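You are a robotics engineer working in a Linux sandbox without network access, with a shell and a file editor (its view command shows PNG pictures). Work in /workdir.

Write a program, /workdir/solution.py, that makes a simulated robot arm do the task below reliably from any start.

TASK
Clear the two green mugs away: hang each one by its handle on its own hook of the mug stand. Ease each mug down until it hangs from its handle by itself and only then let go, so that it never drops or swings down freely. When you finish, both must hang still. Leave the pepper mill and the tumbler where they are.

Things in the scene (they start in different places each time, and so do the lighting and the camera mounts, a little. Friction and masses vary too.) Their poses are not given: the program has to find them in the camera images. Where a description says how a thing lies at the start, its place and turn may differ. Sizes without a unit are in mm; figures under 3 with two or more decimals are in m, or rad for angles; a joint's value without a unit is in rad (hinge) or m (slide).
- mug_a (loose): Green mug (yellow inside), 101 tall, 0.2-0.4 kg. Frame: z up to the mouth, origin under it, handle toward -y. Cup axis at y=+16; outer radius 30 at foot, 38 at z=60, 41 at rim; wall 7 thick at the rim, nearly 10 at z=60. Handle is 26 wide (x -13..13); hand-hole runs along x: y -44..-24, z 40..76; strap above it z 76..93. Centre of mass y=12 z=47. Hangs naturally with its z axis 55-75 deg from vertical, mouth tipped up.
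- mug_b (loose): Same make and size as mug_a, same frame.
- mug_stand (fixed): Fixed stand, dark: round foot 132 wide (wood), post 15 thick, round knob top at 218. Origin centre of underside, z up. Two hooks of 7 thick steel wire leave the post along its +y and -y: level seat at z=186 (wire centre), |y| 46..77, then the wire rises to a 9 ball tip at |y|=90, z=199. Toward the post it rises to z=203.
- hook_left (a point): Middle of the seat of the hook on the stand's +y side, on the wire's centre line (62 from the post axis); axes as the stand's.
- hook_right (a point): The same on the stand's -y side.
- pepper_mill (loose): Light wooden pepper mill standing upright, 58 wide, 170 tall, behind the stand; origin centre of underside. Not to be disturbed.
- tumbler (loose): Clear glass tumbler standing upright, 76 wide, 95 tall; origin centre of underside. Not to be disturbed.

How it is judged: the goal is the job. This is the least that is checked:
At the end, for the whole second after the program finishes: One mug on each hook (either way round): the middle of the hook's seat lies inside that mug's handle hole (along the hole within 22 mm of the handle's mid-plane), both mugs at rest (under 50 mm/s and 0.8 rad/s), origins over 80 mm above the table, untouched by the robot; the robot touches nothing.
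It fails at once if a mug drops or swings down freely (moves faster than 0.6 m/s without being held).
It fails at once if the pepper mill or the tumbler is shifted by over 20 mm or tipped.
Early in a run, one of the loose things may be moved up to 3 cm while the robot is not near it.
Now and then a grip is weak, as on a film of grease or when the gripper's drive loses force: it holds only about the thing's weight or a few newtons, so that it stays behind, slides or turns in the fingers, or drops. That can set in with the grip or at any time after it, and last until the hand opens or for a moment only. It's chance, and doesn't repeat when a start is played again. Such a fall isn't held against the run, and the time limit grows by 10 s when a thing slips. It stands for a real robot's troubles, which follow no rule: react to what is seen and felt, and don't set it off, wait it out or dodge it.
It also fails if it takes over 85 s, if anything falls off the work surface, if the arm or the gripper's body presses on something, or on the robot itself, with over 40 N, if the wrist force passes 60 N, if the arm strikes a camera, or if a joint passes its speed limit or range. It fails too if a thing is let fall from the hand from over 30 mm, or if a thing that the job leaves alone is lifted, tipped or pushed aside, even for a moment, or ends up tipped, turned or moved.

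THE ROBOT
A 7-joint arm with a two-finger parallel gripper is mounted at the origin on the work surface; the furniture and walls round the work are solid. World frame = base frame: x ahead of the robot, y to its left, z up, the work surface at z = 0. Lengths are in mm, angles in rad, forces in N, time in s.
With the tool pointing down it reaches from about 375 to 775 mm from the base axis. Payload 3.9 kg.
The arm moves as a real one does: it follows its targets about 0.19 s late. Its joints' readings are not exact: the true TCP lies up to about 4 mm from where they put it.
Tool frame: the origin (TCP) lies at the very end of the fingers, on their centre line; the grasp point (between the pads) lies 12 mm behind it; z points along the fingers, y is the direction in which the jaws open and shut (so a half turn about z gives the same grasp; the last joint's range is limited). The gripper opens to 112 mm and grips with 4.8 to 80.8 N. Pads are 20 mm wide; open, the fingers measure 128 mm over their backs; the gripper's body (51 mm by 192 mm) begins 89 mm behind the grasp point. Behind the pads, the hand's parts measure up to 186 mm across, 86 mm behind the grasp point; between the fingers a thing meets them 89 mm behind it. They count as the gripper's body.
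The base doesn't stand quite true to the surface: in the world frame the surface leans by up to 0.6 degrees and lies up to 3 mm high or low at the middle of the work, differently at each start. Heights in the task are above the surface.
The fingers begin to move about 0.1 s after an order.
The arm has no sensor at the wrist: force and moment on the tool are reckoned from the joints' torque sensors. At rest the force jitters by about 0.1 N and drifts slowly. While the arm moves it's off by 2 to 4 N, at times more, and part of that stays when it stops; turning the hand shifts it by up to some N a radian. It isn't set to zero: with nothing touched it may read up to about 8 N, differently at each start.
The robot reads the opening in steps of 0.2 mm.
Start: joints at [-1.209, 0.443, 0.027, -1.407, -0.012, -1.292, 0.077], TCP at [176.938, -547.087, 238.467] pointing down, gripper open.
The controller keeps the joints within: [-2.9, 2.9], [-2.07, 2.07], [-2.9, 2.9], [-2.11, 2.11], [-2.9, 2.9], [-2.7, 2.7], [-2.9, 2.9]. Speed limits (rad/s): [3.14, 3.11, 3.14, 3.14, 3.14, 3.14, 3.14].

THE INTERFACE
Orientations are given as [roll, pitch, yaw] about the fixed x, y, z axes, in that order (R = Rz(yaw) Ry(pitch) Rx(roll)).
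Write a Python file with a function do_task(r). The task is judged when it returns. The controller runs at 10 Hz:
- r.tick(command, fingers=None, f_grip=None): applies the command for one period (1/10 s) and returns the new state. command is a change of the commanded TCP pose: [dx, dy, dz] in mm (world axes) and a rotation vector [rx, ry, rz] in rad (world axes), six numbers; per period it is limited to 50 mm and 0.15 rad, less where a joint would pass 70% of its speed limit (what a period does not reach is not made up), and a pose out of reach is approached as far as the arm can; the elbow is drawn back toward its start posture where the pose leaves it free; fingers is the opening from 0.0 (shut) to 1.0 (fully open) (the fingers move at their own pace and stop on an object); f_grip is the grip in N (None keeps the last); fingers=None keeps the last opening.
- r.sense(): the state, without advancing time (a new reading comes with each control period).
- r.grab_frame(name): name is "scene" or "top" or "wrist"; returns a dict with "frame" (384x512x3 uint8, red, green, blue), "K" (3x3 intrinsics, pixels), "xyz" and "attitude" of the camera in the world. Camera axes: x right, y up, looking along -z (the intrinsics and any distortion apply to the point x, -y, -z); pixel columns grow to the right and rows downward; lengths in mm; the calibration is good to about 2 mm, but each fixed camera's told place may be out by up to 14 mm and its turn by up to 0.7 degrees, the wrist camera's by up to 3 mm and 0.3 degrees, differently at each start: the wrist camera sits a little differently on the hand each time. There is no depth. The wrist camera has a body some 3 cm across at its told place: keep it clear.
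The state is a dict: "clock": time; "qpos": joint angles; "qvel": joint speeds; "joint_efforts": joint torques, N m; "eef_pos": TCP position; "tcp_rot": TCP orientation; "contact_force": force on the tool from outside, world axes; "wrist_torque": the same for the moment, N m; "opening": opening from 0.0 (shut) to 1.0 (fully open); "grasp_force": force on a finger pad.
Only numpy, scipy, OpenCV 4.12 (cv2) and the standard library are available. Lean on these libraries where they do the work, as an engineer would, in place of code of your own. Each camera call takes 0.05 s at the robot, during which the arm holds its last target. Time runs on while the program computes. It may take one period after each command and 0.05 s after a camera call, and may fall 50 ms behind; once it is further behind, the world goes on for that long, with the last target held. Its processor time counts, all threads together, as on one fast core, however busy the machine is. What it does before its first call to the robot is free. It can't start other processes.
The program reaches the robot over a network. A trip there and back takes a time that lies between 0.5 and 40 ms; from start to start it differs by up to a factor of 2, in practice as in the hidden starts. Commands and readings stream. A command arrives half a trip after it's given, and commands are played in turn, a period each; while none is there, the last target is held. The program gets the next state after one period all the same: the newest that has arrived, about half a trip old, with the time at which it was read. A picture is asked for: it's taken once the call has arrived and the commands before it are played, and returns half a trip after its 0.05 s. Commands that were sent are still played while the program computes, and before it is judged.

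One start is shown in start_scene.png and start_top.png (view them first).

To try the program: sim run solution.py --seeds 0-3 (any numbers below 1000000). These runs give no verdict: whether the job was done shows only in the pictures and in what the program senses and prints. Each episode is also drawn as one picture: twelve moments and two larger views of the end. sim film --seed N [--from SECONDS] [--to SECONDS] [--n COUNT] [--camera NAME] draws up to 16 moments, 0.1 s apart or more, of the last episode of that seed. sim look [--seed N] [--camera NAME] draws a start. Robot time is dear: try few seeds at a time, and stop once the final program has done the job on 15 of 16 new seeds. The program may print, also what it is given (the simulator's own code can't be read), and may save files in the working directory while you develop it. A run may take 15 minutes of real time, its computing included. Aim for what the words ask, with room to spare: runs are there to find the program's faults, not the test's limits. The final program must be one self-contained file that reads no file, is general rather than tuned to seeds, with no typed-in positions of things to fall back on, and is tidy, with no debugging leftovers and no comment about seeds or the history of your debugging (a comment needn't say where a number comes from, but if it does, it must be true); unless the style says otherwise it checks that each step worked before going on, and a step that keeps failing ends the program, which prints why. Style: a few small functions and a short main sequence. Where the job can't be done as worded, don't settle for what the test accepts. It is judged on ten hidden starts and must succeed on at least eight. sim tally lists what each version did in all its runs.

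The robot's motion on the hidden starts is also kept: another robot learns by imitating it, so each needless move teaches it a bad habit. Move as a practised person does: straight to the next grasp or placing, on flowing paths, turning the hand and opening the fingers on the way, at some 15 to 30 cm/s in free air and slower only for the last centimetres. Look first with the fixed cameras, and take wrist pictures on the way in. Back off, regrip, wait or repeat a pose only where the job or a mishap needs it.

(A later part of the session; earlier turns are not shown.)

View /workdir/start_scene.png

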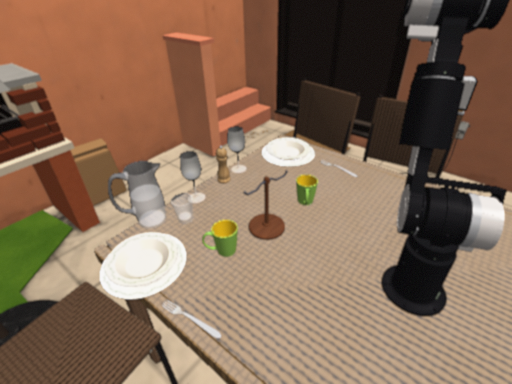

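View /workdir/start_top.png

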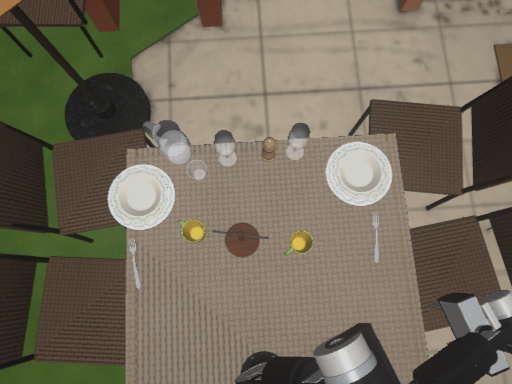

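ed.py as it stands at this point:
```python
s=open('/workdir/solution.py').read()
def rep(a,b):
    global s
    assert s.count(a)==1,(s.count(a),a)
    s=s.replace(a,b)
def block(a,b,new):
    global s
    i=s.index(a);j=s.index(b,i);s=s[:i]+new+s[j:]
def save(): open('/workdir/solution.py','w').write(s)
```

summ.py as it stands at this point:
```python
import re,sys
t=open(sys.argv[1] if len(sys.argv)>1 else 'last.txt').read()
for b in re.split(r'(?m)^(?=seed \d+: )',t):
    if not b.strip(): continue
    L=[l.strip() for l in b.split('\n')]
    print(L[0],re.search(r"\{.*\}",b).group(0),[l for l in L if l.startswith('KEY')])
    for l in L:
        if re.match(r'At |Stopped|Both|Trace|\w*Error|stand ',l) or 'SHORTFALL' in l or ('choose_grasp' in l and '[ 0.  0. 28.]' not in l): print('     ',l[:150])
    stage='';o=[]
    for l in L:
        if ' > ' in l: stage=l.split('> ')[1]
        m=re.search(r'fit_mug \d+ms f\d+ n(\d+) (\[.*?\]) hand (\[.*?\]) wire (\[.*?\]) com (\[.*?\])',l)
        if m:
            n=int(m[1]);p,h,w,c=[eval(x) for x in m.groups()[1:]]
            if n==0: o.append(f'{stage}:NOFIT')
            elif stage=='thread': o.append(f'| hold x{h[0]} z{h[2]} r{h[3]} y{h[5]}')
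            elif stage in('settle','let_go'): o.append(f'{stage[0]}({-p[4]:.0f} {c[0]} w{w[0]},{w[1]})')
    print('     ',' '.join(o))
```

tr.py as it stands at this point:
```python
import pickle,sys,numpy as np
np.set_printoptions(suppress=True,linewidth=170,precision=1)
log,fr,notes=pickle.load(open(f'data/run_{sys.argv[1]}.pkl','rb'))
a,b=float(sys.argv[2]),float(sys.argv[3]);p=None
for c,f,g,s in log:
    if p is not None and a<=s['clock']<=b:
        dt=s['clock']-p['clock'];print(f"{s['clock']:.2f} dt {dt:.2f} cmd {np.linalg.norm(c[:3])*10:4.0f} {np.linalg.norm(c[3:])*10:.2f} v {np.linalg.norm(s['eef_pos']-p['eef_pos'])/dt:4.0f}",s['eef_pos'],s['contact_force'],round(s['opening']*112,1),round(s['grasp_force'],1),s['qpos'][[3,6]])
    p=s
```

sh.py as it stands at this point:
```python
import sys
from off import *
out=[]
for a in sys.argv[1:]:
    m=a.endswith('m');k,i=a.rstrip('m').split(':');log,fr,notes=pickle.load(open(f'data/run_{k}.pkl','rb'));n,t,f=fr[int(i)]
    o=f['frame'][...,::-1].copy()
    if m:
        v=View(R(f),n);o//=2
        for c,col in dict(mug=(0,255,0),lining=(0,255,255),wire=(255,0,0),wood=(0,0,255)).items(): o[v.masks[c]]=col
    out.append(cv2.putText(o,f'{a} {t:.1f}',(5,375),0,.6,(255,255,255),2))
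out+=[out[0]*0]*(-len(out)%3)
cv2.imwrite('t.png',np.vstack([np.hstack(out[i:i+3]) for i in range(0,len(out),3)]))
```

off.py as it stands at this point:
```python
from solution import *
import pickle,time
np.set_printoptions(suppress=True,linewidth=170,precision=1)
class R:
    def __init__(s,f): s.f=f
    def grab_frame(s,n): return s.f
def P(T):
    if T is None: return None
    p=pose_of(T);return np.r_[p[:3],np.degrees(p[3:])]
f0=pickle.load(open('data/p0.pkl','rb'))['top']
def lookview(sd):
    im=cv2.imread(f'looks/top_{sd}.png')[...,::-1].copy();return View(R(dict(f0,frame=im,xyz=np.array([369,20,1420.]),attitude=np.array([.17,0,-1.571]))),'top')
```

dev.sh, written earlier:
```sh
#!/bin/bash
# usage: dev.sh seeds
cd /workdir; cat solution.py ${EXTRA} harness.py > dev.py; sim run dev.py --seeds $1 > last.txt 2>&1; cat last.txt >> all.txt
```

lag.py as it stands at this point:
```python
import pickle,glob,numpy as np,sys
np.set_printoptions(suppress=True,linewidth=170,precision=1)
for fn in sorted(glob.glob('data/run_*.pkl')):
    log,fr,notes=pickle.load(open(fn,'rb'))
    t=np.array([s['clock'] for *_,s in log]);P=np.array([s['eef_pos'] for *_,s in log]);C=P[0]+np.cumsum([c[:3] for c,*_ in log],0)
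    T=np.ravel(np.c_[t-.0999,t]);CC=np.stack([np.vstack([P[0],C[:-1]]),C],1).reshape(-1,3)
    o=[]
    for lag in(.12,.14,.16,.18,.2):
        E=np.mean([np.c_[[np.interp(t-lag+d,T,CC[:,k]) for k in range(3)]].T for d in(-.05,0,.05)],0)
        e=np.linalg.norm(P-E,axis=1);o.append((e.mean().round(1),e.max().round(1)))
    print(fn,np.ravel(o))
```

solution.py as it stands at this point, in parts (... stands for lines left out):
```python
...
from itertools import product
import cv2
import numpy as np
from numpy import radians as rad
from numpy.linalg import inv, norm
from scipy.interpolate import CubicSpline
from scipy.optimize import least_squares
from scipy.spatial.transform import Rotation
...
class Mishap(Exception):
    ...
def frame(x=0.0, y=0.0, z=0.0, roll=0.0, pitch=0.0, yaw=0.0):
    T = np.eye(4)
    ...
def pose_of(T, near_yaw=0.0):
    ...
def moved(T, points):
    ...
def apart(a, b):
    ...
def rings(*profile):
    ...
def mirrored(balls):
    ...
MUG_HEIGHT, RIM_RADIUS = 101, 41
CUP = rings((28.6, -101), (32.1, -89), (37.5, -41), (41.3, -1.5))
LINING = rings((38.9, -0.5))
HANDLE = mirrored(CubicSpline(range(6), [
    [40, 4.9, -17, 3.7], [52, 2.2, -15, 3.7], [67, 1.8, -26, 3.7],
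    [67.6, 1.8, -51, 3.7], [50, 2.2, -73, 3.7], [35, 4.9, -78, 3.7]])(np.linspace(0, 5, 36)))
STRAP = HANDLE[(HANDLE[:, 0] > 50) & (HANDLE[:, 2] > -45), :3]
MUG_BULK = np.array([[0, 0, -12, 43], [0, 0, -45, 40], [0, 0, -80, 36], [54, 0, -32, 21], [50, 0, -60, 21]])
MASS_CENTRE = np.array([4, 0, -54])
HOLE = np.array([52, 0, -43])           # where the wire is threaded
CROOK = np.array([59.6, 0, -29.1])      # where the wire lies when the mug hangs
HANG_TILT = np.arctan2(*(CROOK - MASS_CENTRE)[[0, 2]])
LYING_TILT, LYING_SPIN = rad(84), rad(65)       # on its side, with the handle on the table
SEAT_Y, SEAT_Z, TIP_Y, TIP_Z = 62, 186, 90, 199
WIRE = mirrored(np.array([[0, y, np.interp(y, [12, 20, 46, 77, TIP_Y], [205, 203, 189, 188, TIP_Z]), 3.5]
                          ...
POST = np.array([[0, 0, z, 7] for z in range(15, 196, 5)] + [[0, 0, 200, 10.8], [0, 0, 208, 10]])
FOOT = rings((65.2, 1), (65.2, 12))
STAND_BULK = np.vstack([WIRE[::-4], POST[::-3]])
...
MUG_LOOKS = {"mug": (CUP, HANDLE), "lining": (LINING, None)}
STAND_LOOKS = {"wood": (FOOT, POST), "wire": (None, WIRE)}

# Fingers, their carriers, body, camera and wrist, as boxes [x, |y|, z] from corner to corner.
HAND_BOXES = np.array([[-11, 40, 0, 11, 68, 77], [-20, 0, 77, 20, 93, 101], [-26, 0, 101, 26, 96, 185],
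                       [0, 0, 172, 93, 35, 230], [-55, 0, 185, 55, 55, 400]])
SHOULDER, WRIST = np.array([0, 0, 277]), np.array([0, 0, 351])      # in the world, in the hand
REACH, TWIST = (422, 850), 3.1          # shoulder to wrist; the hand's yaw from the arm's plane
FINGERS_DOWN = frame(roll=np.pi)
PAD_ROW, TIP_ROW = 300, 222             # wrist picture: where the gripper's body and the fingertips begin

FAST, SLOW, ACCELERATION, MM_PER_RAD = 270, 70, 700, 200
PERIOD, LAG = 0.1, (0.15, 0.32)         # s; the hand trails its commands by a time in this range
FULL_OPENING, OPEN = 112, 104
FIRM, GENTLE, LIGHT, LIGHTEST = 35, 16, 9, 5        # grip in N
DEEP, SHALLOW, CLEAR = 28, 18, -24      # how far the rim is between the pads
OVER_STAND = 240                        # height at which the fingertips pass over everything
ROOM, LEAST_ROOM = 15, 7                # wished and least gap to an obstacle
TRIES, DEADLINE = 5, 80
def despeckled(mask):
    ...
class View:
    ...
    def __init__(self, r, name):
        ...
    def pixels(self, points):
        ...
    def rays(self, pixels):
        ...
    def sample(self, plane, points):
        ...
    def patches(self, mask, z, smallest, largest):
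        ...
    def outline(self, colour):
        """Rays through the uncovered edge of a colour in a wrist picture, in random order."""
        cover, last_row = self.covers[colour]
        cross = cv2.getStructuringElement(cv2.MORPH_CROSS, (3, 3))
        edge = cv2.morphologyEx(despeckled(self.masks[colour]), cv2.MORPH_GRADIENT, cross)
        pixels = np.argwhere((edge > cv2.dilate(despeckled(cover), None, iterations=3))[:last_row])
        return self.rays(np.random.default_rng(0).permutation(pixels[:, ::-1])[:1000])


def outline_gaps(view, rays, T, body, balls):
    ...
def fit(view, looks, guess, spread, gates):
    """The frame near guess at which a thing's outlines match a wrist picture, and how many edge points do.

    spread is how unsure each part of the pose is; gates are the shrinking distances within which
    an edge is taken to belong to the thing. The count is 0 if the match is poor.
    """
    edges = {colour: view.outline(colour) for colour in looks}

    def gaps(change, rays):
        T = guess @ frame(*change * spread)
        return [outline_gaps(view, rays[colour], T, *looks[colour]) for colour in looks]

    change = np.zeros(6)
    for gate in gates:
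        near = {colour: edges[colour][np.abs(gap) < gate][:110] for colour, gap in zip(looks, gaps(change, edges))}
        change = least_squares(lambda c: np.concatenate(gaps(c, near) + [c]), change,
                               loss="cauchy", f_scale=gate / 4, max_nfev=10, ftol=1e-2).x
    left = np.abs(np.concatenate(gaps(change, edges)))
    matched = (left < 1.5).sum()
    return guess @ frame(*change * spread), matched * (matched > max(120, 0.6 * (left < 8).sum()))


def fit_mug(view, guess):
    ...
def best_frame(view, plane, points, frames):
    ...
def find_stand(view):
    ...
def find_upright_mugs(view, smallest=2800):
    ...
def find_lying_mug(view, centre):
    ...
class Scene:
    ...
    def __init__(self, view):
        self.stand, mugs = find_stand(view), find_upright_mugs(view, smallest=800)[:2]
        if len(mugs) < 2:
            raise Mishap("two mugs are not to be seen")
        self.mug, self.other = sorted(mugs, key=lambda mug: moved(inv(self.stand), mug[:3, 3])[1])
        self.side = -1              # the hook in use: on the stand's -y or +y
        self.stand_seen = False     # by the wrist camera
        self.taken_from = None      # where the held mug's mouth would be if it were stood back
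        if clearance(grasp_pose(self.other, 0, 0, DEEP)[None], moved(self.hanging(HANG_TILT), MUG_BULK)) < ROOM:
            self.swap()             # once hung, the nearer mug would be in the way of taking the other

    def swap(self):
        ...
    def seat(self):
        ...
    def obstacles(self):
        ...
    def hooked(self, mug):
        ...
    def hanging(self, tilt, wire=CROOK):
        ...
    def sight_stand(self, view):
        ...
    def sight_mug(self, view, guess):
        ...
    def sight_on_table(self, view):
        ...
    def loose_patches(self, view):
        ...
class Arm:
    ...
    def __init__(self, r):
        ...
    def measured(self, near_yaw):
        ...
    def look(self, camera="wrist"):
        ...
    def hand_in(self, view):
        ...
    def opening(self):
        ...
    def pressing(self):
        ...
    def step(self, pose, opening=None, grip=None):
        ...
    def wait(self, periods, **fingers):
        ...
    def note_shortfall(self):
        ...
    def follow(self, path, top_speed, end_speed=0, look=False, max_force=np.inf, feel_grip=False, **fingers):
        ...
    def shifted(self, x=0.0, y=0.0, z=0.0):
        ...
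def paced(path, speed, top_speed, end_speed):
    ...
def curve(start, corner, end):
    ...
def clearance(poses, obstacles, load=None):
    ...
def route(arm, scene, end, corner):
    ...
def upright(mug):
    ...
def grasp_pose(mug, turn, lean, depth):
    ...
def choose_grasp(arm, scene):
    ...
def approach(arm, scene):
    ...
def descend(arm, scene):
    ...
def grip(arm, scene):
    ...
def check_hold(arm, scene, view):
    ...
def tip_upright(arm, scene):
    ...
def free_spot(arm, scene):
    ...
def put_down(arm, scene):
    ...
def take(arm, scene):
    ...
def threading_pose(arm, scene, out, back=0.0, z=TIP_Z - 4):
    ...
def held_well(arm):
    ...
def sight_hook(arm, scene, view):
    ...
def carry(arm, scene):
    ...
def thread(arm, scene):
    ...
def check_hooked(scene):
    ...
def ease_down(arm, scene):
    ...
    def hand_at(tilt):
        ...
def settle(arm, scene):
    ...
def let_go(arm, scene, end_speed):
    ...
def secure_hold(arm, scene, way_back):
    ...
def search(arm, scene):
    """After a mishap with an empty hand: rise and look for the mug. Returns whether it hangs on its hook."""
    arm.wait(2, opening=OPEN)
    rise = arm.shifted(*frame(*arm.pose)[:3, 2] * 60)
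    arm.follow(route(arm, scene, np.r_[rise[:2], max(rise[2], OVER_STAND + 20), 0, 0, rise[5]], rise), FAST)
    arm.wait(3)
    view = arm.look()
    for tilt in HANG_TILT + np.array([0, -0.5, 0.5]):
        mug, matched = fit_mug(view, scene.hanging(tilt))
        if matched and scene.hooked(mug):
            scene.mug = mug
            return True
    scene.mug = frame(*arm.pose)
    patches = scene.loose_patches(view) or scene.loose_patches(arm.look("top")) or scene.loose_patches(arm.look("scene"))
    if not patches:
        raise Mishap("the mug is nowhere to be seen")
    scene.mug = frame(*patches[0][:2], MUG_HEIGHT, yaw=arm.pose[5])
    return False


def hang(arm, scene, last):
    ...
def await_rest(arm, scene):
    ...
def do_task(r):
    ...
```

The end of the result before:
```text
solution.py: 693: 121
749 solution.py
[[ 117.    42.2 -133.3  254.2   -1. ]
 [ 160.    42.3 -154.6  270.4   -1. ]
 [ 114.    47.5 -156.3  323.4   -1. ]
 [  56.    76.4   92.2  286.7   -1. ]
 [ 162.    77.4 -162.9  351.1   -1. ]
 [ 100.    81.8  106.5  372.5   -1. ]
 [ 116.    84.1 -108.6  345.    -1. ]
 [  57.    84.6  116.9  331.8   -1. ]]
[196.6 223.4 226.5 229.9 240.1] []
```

```bash
cd /workdir; python3 - <<'EOF'
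from ed import *
block("        if clearance(grasp_pose(self.other","\n    def swap","")
rep('''    patches = scene.loose_patches(view) or scene.loose_patches(arm.look("top")) or scene.loose_patches(arm.look("scene"))
''','''    patches = scene.loose_patches(view)
    for camera in "top", "scene":
        patches = patches or scene.loose_patches(arm.look(camera))
''')
save()
EOF
sed -n '/^class Scene/,/def seat/p' solution.py; ./dev.sh 117,56,164,91,94,49,84,11; python3 summ.py; tail -3 last.txt
```

```text
class Scene:
    """Where the stand, the mug being worked on and the other mug are believed to be."""

    def __init__(self, view):
        self.stand, mugs = find_stand(view), find_upright_mugs(view, smallest=800)[:2]
        if len(mugs) < 2:
            raise Mishap("two mugs are not to be seen")
        self.mug, self.other = sorted(mugs, key=lambda mug: moved(inv(self.stand), mug[:3, 3])[1])
        self.side = -1              # the hook in use: on the stand's -y or +y
        self.stand_seen = False     # by the wrist camera
        self.taken_from = None      # where the held mug's mouth would be if it were stood back

    def swap(self):
        self.mug, self.other, self.side = self.other, self.mug, -self.side

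    def seat(self):
seed 117: ran (20.34 s) {'wrist_N': 7.49, 'joint_speed': 0.49} ['KEY 722438160']
      Both mugs hang still.
      stand [695.0, 28.0, 0.0, 0.0, 0.0, -6.0] mugs [519.6, -274.9, 101.0, 0.0, 0.0, 68.0] [533.5, 116.0, 101.0, 0.0, 0.0, 48.0]
      | hold x0.2 z25.5 r-0.5 y-0.8 s(65 0.2 w58.7,-3.0) l(65 0.2 w58.0,-1.1) | hold x0.2 z25.6 r0.6 y1.1 ease_down:NOFIT s(65 -1.0 w58.4,-1.8) s(66 -0.1 w59.4,-2.0) l(65 -1.2 w58.8,-3.2)
seed 56: ran (25.67 s) {'wrist_N': 9.37, 'joint_speed': 0.41} ['KEY 3355453768']
      Both mugs hang still.
      stand [692.0, -83.0, 0.0, 0.0, 0.0, 6.0] mugs [568.9, -215.8, 101.0, 0.0, 0.0, 100.0] [535.4, 216.4, 101.0, 0.0, 0.0, 92.0]
      | hold x-0.3 z26.0 r0.2 y-0.1 s(63 -2.1 w58.3,-1.9) l(64 -1.1 w58.3,-0.2) | hold x0.6 z26.1 r0.4 y0.0 s(67 0.6 w59.1,-7.1) l(65 -1.8 w57.8,-4.7)
seed 164: ran (33.52 s, 0.12 s of it while the program computed) {'wrist_N': 7.9, 'joint_speed': 0.37} ['KEY 1189005320']
      At 18.3 s the mug is not where it should be.
      At 24.6 s the mug is not where it should be.
      Both mugs hang still.
      stand [458.0, -29.0, 0.0, 0.0, 0.0, -15.0] mugs [511.2, -327.4, 101.0, 0.0, 0.0, 40.0] [516.5, 249.4, 101.0, 0.0, 0.0, 112.0]
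      | hold x0.3 z28.4 r0.0 y0.2 s(64 -1.9 w61.3,-4.4) l(64 -1.3 w59.0,-6.1) | hold x0.4 z27.6 r0.0 y0.2 settle:NOFIT settle:NOFIT settle:NOFIT | hold x-1.1 z28.6 r0.8 y1.2 settle:NOFIT settle:NOFIT settle:NOFIT | hold x-2.9 z29.0 r0.9 y2.2 s(68 0.1 w60.9,-3.6) l(64 -2.8 w59.0,-7.1)
seed 91: ran (24.63 s) {'wrist_N': 9.42, 'joint_speed': 0.42} ['KEY 2085435281']
      Both mugs hang still.
      stand [701.0, 22.0, 0.0, 0.0, 0.0, -3.0] mugs [515.1, -172.9, 101.0, 0.0, 0.0, 132.0] [417.6, 293.6, 101.0, 0.0, 0.0, 132.0]
      | hold x-1.1 z26.2 r0.7 y-0.5 s(65 -0.7 w58.8,-4.1) l(66 -0.7 w59.0,-1.5) | hold x0.2 z26.4 r0.2 y-0.6 s(65 -0.1 w56.2,3.8) l(65 -2.6 w58.4,-0.5)
seed 94: ran (25.52 s) {'wrist_N': 8.68, 'joint_speed': 0.5} ['KEY 4041183659']
      Both mugs hang still.
      stand [662.0, -14.0, 0.0, 0.0, 0.0, -21.0] mugs [583.4, -152.6, 101.0, 0.0, 0.0, 140.0] [464.5, 226.8, 101.0, 0.0, 0.0, 116.0]
      3.2    choose_grasp 20ms f2 [ 0.   -0.52 28.  ]
      | hold x-0.6 z26.0 r-0.7 y0.8 s(66 -0.5 w59.0,-2.1) s(66 0.1 w59.5,-0.2) l(66 -1.0 w58.8,1.0) | hold x0.6 z26.9 r-0.3 y-0.6 s(66 0.9 w56.7,-4.4) l(65 -2.7 w60.2,-3.8)
seed 49: ran (24.15 s) {'wrist_N': 6.78, 'joint_speed': 0.39} ['KEY 2219959712']
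      Both mugs hang still.
      stand [530.0, -98.0, 0.0, 0.0, 0.0, -6.0] mugs [591.2, -243.6, 101.0, 0.0, 0.0, 152.0] [514.7, 287.2, 101.0, 0.0, 0.0, 108.0]
      | hold x0.1 z26.8 r0.4 y1.5 s(64 -0.1 w58.2,0.5) l(65 -0.9 w57.7,2.8) | hold x0.7 z27.2 r0.3 y-0.6 s(65 -0.6 w58.2,1.2) l(65 -2.9 w59.0,0.7)
seed 84: ran (21.94 s) {'wrist_N': 12.68, 'joint_speed': 0.43} ['KEY 1760150216']
      Both mugs hang still.
      stand [680.0, 16.0, 0.0, 0.0, 0.0, 12.0] mugs [416.6, -128.0, 101.0, 0.0, 0.0, 92.0] [406.4, 216.0, 101.0, 0.0, 0.0, 68.0]
      | hold x0.6 z26.2 r0.1 y-0.4 s(65 0.4 w58.8,-5.1) s(64 -0.2 w58.9,-3.4) l(65 -0.2 w59.7,-3.8) | hold x1.0 z25.7 r-0.1 y-0.7 s(66 0.1 w60.1,2.1) l(65 -1.6 w60.3,0.9)
seed 11: ran (27.07 s) {'wrist_N': 9.58, 'joint_speed': 0.57} ['KEY 3559385560']
      At 14.2 s the grip lost its force.
      At 14.6 s the mug slipped out of the fingers.
      Both mugs hang still.
      stand [461.0, 94.0, 0.0, 0.0, 0.0, -9.0] mugs [408.0, -263.9, 101.0, 0.0, 0.0, 80.0] [382.4, 339.7, 101.0, 0.0, 0.0, 80.0]
      | hold x0.2 z27.1 r-0.3 y-0.1 s(66 -1.5 w59.5,-2.7) s(67 0.6 w58.9,-2.4) l(66 -0.9 w58.6,-5.3) search:NOFIT search:NOFIT search:NOFIT | hold x0.6 z26.8 r-0.3 y-0.1 s(65 -0.9 w60.7,2.7) l(64 -2.6 w59.7,5.5)
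seed 117 drawn, picture: /workdir/pics/film_35_117.png
seed 164 drawn, picture: /workdir/pics/film_35_164.png
8 run
```

```bash
cd /workdir; awk '/^seed 164/,/^seed 91/' last.txt | grep -A8 "> ease_down" | cut -c1-200|sed -n 10,34p; awk '/^seed 117/,/^seed 56/' last.txt | grep -A2 "> ease_down" | cut -c1-200;  python3 tr.py 3559385560 13.7 15 | cut -c1-120; python3 sh.py 1189005320:14 1189005320:14m 1189005320:7 722438160:13 722438160:13m 1189005320:7m
```

View /workdir/t.png

```text
--
     16.5 > ease_down
     17.5    fit_mug 28ms f13 n954 [415.7, 52.0, 191.7, 1.7, -22.9, -13.9] hand [-2.6, -1.5, 27.5, 1.6, -21.8, -0.0] wire [58.5, 1.9, -27.7] com [-39.8, -1.2, -45.6]
     18.0 > settle
     18.3    fit_mug 60ms f14 n0 [440.2, 49.8, 148.9, 22.5, -46.7, -38.3] hand [4.2, 0.0, 30.1, 21.0, -44.2, -23.5] wire [54.7, 14.6, -5.6] com [4.1, 3.1, -71.4]
     18.3    fit_mug 64ms f14 n0 [440.6, 50.8, 148.6, 4.2, -50.5, -17.4] hand [4.4, 1.1, 29.8, 4.0, -47.8, -3.5] wire [56.8, -0.1, -5.4] com [4.4, 2.8, -71.5]
     18.3    fit_mug 60ms f14 n0 [432.3, 62.3, 109.9, -148.0, -87.9, 128.5] hand [-8.2, 10.4, -8.4, -56.3, -88.4, 50.5] wire [77.2, -7.9, -54.3] com [2.9, 5.6, -73.4]
     18.3 > secure_hold
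     21.4    fit_mug 54ms f15 n1157 [436.7, 133.4, 244.1, 1.0, -11.8, -12.8] hand [-1.1, -1.4, 28.7, 1.0, -11.8, 0.9] wire [49.8, -83.7, -65.3] com [-48.3, 83.0, 2.2]
     21.4 > carry
--
     23.0 > ease_down
     23.9    fit_mug 44ms f18 n990 [417.7, 52.1, 188.0, 1.6, -27.8, -13.9] hand [-3.2, -1.5, 28.4, 1.5, -26.9, 1.3] wire [56.0, 1.9, -28.4] com [-33.8, -1.3, -47.1]
     24.3 > settle
     24.6    fit_mug 63ms f19 n0 [439.7, 51.6, 150.7, 7.3, -52.2, -21.4] hand [2.8, 0.9, 32.4, 6.8, -49.4, -6.3] wire [55.6, 2.1, -9.4] com [4.3, 2.5, -68.0]
     24.6    fit_mug 64ms f19 n0 [442.2, 49.2, 153.5, -0.6, -47.2, -9.7] hand [5.9, -0.9, 35.0, -0.2, -44.4, 4.8] wire [52.0, -3.1, -3.9] com [4.3, 2.4, -69.3]
     24.6    fit_mug 76ms f19 n0 [440.3, 50.7, 152.9, 6.4, -51.1, -19.5] hand [3.7, 0.1, 34.6, 6.1, -48.3, -4.5] wire [53.5, 1.6, -9.0] com [4.4, 2.5, -66.7]
     24.6 > secure_hold
     27.3    fit_mug 28ms f20 n1166 [429.2, 132.1, 230.9, 1.1, -23.2, -12.2] hand [-2.8, -1.5, 29.3, 1.1, -23.2, 2.1] wire [46.4, -81.0, -63.9] com [-45.3, 79.7, -6.9]
     27.3 > carry
--
     29.0 > ease_down
     29.8    fit_mug 56ms f23 n1001 [419.2, 52.9, 183.6, 0.7, -32.6, -12.6] hand [-4.1, -1.6, 29.0, 0.6, -31.8, 2.9] wire [54.6, -0.6, -28.5] com [-28.7, 0.2, -48.9]
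     30.2 > settle
     30.5    fit_mug 28ms f24 n521 [429.1, 52.6, 144.3, -0.8, -67.8, -10.6] hand [-8.4, -1.5, 27.2, -0.3, -65.0, 4.3] wire [60.9, -3.6, -30.9] com [0.1, 2.9, -61.4]
      6.9 > ease_down
      7.8    fit_mug 49ms f6 n1158 [633.0, -32.4, 184.5, 1.1, -26.9, -4.8] hand [-2.6, 0.4, 25.3, 1.2, -20.7, -1.0] wire [58.3, -1.9, -28.5] com [-37.0, 2.3, -47.2]
      8.3 > settle
--
     15.0 > ease_down
     16.1    fit_mug 49ms f13 n0 [646.4, 88.3, 180.9, 0.9, -26.9, -5.1] hand [-3.4, 0.8, 14.6, 0.9, -19.8, 1.1] wire [59.6, 0.5, -24.2] com [-36.2, -0.7, -51.6]
     16.1    fit_mug 71ms f13 n726 [645.9, 87.9, 191.1, -0.1, -22.5, -4.5] hand [-2.5, 0.4, 24.8, -0.1, -15.4, 1.6] wire [57.7, 0.8, -29.2] com [-40.2, -1.8, -43.4]
13.72 dt 0.10 cmd    0 0.00 v   41 [406.5 322.8  73.2] [-0.1  2.9 -2.8] 97.1 0.0 [-1.8 -0.6]
13.82 dt 0.10 cmd    0 0.00 v   13 [406.5 322.9  71.9] [-1.1  3.7 -2.5] 85.5 0.0 [-1.8 -0.6]
13.93 dt 0.10 cmd    0 0.00 v    3 [406.4 322.8  71.6] [-0.9  4.4  2.6] 80.5 15.8 [-1.8 -0.6]
14.03 dt 0.10 cmd   67 0.00 v    1 [406.3 322.7  71.7] [0.7 5.4 2.7] 80.5 15.8 [-1.8 -0.6]
14.12 dt 0.10 cmd  133 0.00 v   10 [405.5 322.2  71.7] [ 0.2  3.9 -4.4] 80.5 8.4 [-1.8 -0.6]
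14.22 dt 0.10 cmd  117 0.95 v   48 [403.9 320.8  76. ] [-0.8  5.  -2.4] 81.0 8.1 [-1.8 -0.6]
14.32 dt 0.10 cmd    0 0.00 v  114 [405.3 320.8  87.4] [-1.   4.1 -2. ] 80.7 8.1 [-1.8 -0.6]
14.43 dt 0.10 cmd    0 0.00 v   98 [407.9 320.4  96.8] [-0.1  2.7 -1. ] 70.3 0.2 [-1.8 -0.6]
14.58 dt 0.16 cmd   70 0.07 v   27 [407.1 320.2 101. ] [-0.4  3.  -0. ] 30.8 0.4 [-1.8 -0.6]
14.68 dt 0.10 cmd    0 0.00 v   29 [406.7 320.3 103.9] [1.2 3.6 0.4] 7.1 1.1 [-1.8 -0.6]
14.78 dt 0.10 cmd    0 0.00 v   33 [406.6 320.4 107.2] [0.8 3.9 0.5] 13.0 0.0 [-1.8 -0.6]
14.88 dt 0.10 cmd   69 0.00 v   18 [406.7 320.5 109. ] [0.1 4.9 0.5] 24.9 0.0 [-1.8 -0.6]
14.98 dt 0.10 cmd  138 0.01 v   30 [406.5 320.1 111.9] [-0.3  4.4 -1.2] 37.2 0.0 [-1.8 -0.6]
```

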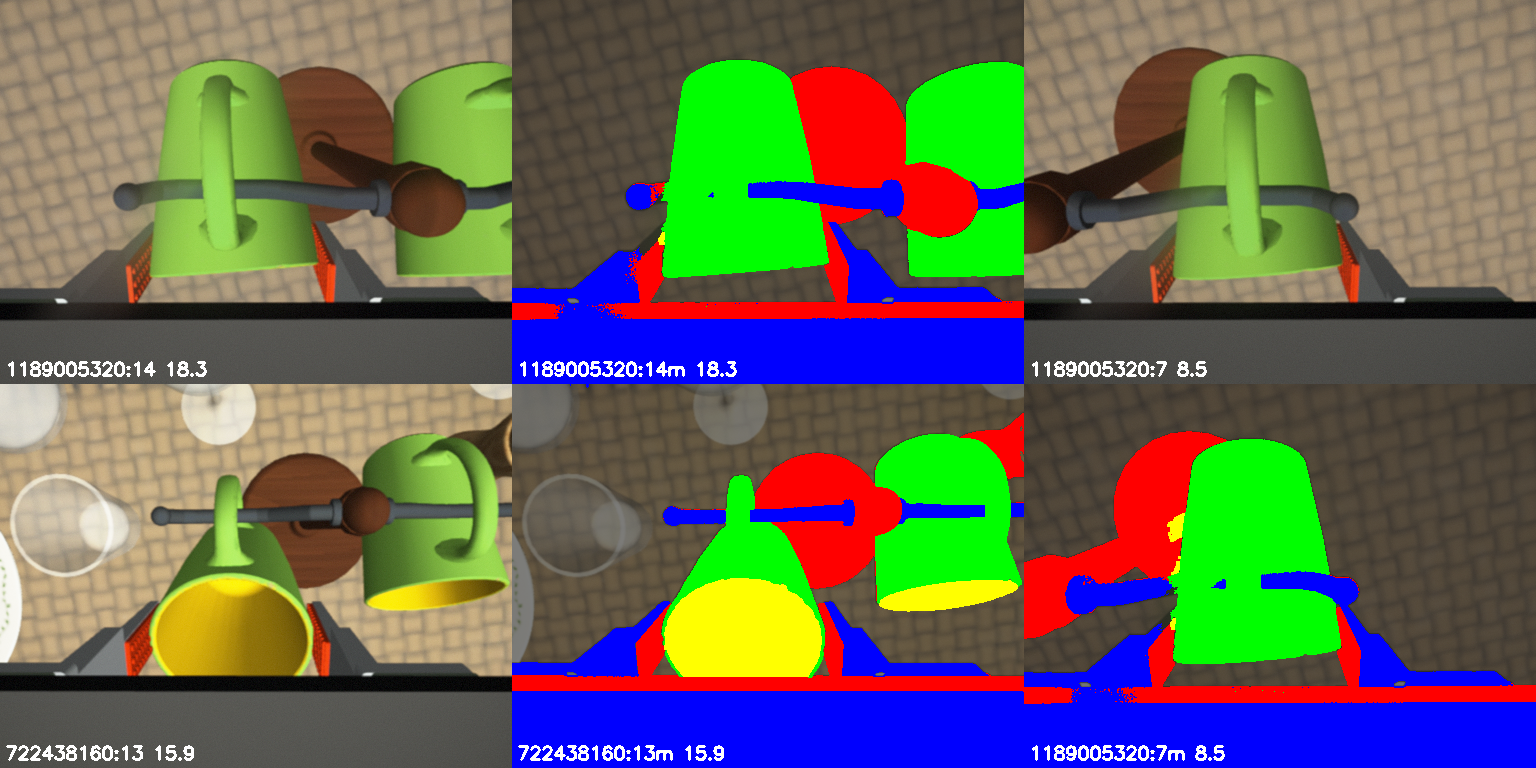

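```bash
cd /workdir; export OMP_NUM_THREADS=1 OPENBLAS_NUM_THREADS=1; cat > reg.py <<'EOF'
from off import *
import glob,re,sys
from multiprocessing import Pool
def one(fn):
    log,fr,notes=pickle.load(open(fn,'rb'));rng=np.random.default_rng(1);out=[];stage='';cases=[]
    for l in notes:
        if ' > ' in l: stage=l.split('> ')[1]
        m=re.search(r'fit_mug \d+ms f(\d+) n(\d+) (\[.*?\])',l)
        if m and int(m[2])>450: cases.append((stage,int(m[1]),eval(m[3])))
    if '1189005320' in fn: cases+=[('settle',14,[429,52.6,146,2,-66,-12]),('settle',19,[429,52.6,146,2,-66,-12])]
    for stage,i,p in cases:
        v=View(R(fr[i][2]),'wrist');T=frame(*p[:3],*rad(p[3:]));res=[]
        for k in range(3):
            g=T@frame(*rng.normal(size=3)*2.5,*rng.normal(size=3)*[.03,.08,.04]);t=time.time();M,n=fit_mug(v,g)
            out.append((stage,n>0,norm(moved(M,[HOLE,MASS_CENTRE])-moved(T,[HOLE,MASS_CENTRE]),axis=1).max(),time.time()-t,fn[9:-4],i))
    return out
o=sum(Pool(4).map(one,glob.glob('data/run_*.pkl')),[])
for st in sorted({x[0] for x in o}):
    x=[y for y in o if y[0]==st];e=np.array([y[2] for y in x if y[1]])
    print(st,len(x),'fail',sum(not y[1] for y in x),'err',np.percentile(e,[50,95,100]),'ms',round(1000*np.mean([y[3] for y in x])),{y[4:] for y in x if not y[1] or y[2]>4})
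EOF
python3 reg.py; python3 - <<'EOF'
from ed import *
rep("PAD_ROW, TIP_ROW = 300, 222 ","PAD_ROW, TIP_ROW = 285, 215 ")
rep("permutation(pixels[:, ::-1])[:1000])","permutation(pixels[:, ::-1])[::2])")
rep('''        near = {colour: edges[colour][np.abs(gap) < gate][:110] for colour, gap in zip(looks, gaps(change, edges))}
''','''        near = {colour: edges[colour][np.abs(gap) < gate] for colour, gap in zip(looks, gaps(change, edges))}
        stride = 1 + sum(map(len, near.values())) // 250
        near = {colour: rays[::stride] for colour, rays in near.items()}
''')
rep("max(120, 0.6","max(80, 0.6")
save()
EOF
echo; python3 reg.py
```

```text
approach 12 fail 0 err [0.1 0.2 0.2] ms 42 set()
await_rest 24 fail 0 err [0.1 0.1 0.3] ms 38 set()
carry 129 fail 1 err [0.1 0.8 4.3] ms 50 {('3355453768', 4), ('3649760171', 4), ('1511985650', 4)}
ease_down 126 fail 4 err [0.1 0.1 1.2] ms 41 {('722438160', 13), ('2232670579', 6)}
grip 147 fail 0 err [0.2 1.1 2.6] ms 48 set()
let_go 117 fail 0 err [0.2 5.8 8.9] ms 43 {('3559385560', 9), ('452794463', 16), ('3649760171', 8), ('1189005320', 8), ('2219959712', 15), ('2236930337', 16), ('2219959712', 8), ('1747735630', 8), ('2232670579', 8)}
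search 3 fail 0 err [1.  2.1 2.3] ms 45 set()
secure_hold 12 fail 0 err [0.1 2.3 3.4] ms 43 set()
settle 159 fail 3 err [0.3 5.2 7.2] ms 44 {('1189005320', 24), ('1189005320', 14), ('3649760171', 7), ('3559385560', 8), ('2219959712', 14), ('2236930337', 15), ('556867268', 8), ('3559385560', 7), ('1189005320', 19)}
thread 129 fail 0 err [0.1 0.6 0.8] ms 48 set()
tip_upright 6 fail 0 err [0.1 0.1 0.1] ms 47 set()

approach 12 fail 0 err [1.4 1.6 1.6] ms 32 set()
await_rest 24 fail 0 err [0.4 0.8 0.9] ms 50 set()
carry 129 fail 0 err [0.5 2.  7.3] ms 54 {('3559385560', 16), ('3355453768', 4), ('2085435281', 4), ('4041183659', 4)}
ease_down 126 fail 0 err [0.4 1.3 3.1] ms 40 set()
grip 147 fail 0 err [0.8 2.5 3.9] ms 52 set()
let_go 117 fail 0 err [0.7 5.4 8.3] ms 46 {('1189005320', 25), ('2236930337', 9), ('3355453768', 15), ('2219959712', 8), ('1189005320', 8), ('2085435281', 8), ('452794463', 16), ('3559385560', 9), ('1747735630', 8), ('3649760171', 8), ('2236930337', 16)}
search 3 fail 0 err [0.5 0.6 0.6] ms 43 set()
secure_hold 12 fail 0 err [0.7 3.6 4. ] ms 52 {('3559385560', 12)}
settle 159 fail 0 err [1.  6.  9.9] ms 44 {('556867268', 8), ('2236930337', 15), ('3559385560', 7), ('3649760171', 7), ('1189005320', 24), ('1189005320', 14), ('2085435281', 14), ('1189005320', 7), ('2219959712', 7), ('3559385560', 8), ('1189005320', 19), ('452794463', 15)}
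thread 129 fail 0 err [0.5 1.  1.9] ms 52 set()
tip_upright 6 fail 0 err [0.3 0.4 0.4] ms 44 set()
```

```bash
cd /workdir; ./dev.sh 164,10,71,16; python3 summ.py; grep -c "sight_stand False" last.txt; awk '/^seed 10:/,/^seed 71/' last.txt | grep -v fit_mug | head -30 | cut -c1-150
```

```text
seed 164: ran (21.3 s) {'wrist_N': 7.97, 'joint_speed': 0.37} ['KEY 1189005320']
      Both mugs hang still.
      stand [458.0, -29.0, 0.0, 0.0, 0.0, -15.0] mugs [511.2, -327.4, 101.0, 0.0, 0.0, 40.0] [516.5, 249.4, 101.0, 0.0, 0.0, 112.0]
      | hold x0.4 z28.2 r0.1 y-0.1 s(63 -2.2 w59.9,0.4) l(63 -1.3 w58.9,5.6) | hold x-0.0 z26.8 r0.7 y-0.4 s(66 -1.3 w60.2,-2.0) l(64 -2.9 w59.1,-0.4) await_rest:NOFIT
seed 10: ran (23.14 s) {'wrist_N': 16.3, 'joint_speed': 0.55} ['KEY 556867268']
      Both mugs hang still.
      stand [545.0, -101.0, 0.0, 0.0, 0.0, -27.0] mugs [439.3, -196.4, 101.0, 0.0, 0.0, 116.0] [525.2, 127.7, 101.0, 0.0, 0.0, 56.0]
      2.9    choose_grasp 16ms f2 [ 0.   -0.52 28.  ]
      | hold x-1.1 z23.8 r-0.1 y0.6 s(64 -0.4 w60.3,1.1) l(65 0.1 w60.4,2.6) | hold x0.5 z24.8 r1.1 y-0.8 s(64 -0.5 w58.0,-0.9) l(64 -1.9 w59.8,-1.5)
seed 71: ran (23.59 s, 0.06 s of it while the program computed) {'wrist_N': 9.77, 'joint_speed': 0.5} ['KEY 2966641117']
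      Both mugs hang still.
      stand [578.0, 28.0, 0.0, 0.0, 0.0, 0.0] mugs [470.3, -290.6, 101.0, 0.0, 0.0, -92.0] [416.6, 269.0, 101.0, 0.0, 0.0, 88.0]
      | hold x0.9 z26.5 r-1.0 y-0.3 s(65 -0.4 w56.7,-0.2) l(66 -0.0 w58.6,0.9) | hold x0.6 z25.8 r-0.2 y-1.1 s(65 -0.1 w56.9,0.7) l(65 -2.0 w59.6,0.0)
seed 16: ran (25.23 s) {'wrist_N': 14.31, 'joint_speed': 0.49} ['KEY 919497545']
      Both mugs hang still.
      stand [614.0, -119.0, 0.0, 0.0, 0.0, -12.0] mugs [528.0, -272.6, 101.0, 0.0, 0.0, 128.0] [532.5, 256.6, 101.0, 0.0, 0.0, 100.0]
      3.1    choose_grasp 28ms f2 [ 0.   -0.52 28.  ]
      | hold x-1.1 z24.9 r0.6 y1.5 s(64 -0.2 w57.5,0.0) l(65 -0.7 w59.6,-1.1) | hold x0.6 z26.1 r-0.0 y-0.1 s(65 0.4 w56.3,0.7) l(65 -2.5 w61.4,-0.0)
1
seed 10: ran (23.14 s)
  peaks (forces smoothed over 0.04 s; joint_speed as a share of its limit): {'wrist_N': 16.3, 'joint_speed': 0.55}
  printed:
    Both mugs hang still.
    KEY 556867268
    stand [545.0, -101.0, 0.0, 0.0, 0.0, -27.0] mugs [439.3, -196.4, 101.0, 0.0, 0.0, 116.0] [525.2, 127.7, 101.0, 0.0, 0.0, 56.0]
      0.0 > approach
      0.0    route 4ms f1 room 22 off [0, 0, 0]
      2.9    sight_stand True [539.2, -106.3, 2.1, -0.2, 0.5, -26.9]
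      2.9 > grip
      2.9    choose_grasp 16ms f2 [ 0.   -0.52 28.  ]
      2.9    route 0ms f2 room 15 off [-60, -60, 0]
      3.7    sight_stand True [541.1, -106.5, 0.3, -0.2, 0.2, -26.5]
      4.9 > carry
      4.9    route 0ms f3 room -1 off [0, 0, 0]
      7.1    sight_stand True [543.0, -102.5, 2.2, -0.1, 0.4, -26.8]
      7.1 > thread
      7.7    sight_stand True [543.7, -102.2, 1.8, -0.1, 0.4, -26.6]
      8.4 > ease_down
     10.4 > settle
     10.7 > let_go
     11.6 > approach
     11.6    route 0ms f8 room 15 off [0, 0, 0]
     13.0 > grip
     13.0    choose_grasp 27ms f9 [ 0.  0. 28.]
     13.0    route 4ms f9 room 88 off [0, 0, 0]
     14.9 > carry
     14.9    route 2ms f10 room 36 off [0, 0, 0]
     16.3    sight_stand True [546.9, -100.5, 0.4, 0.5, 0.4, -27.0]
     16.3 > thread
```

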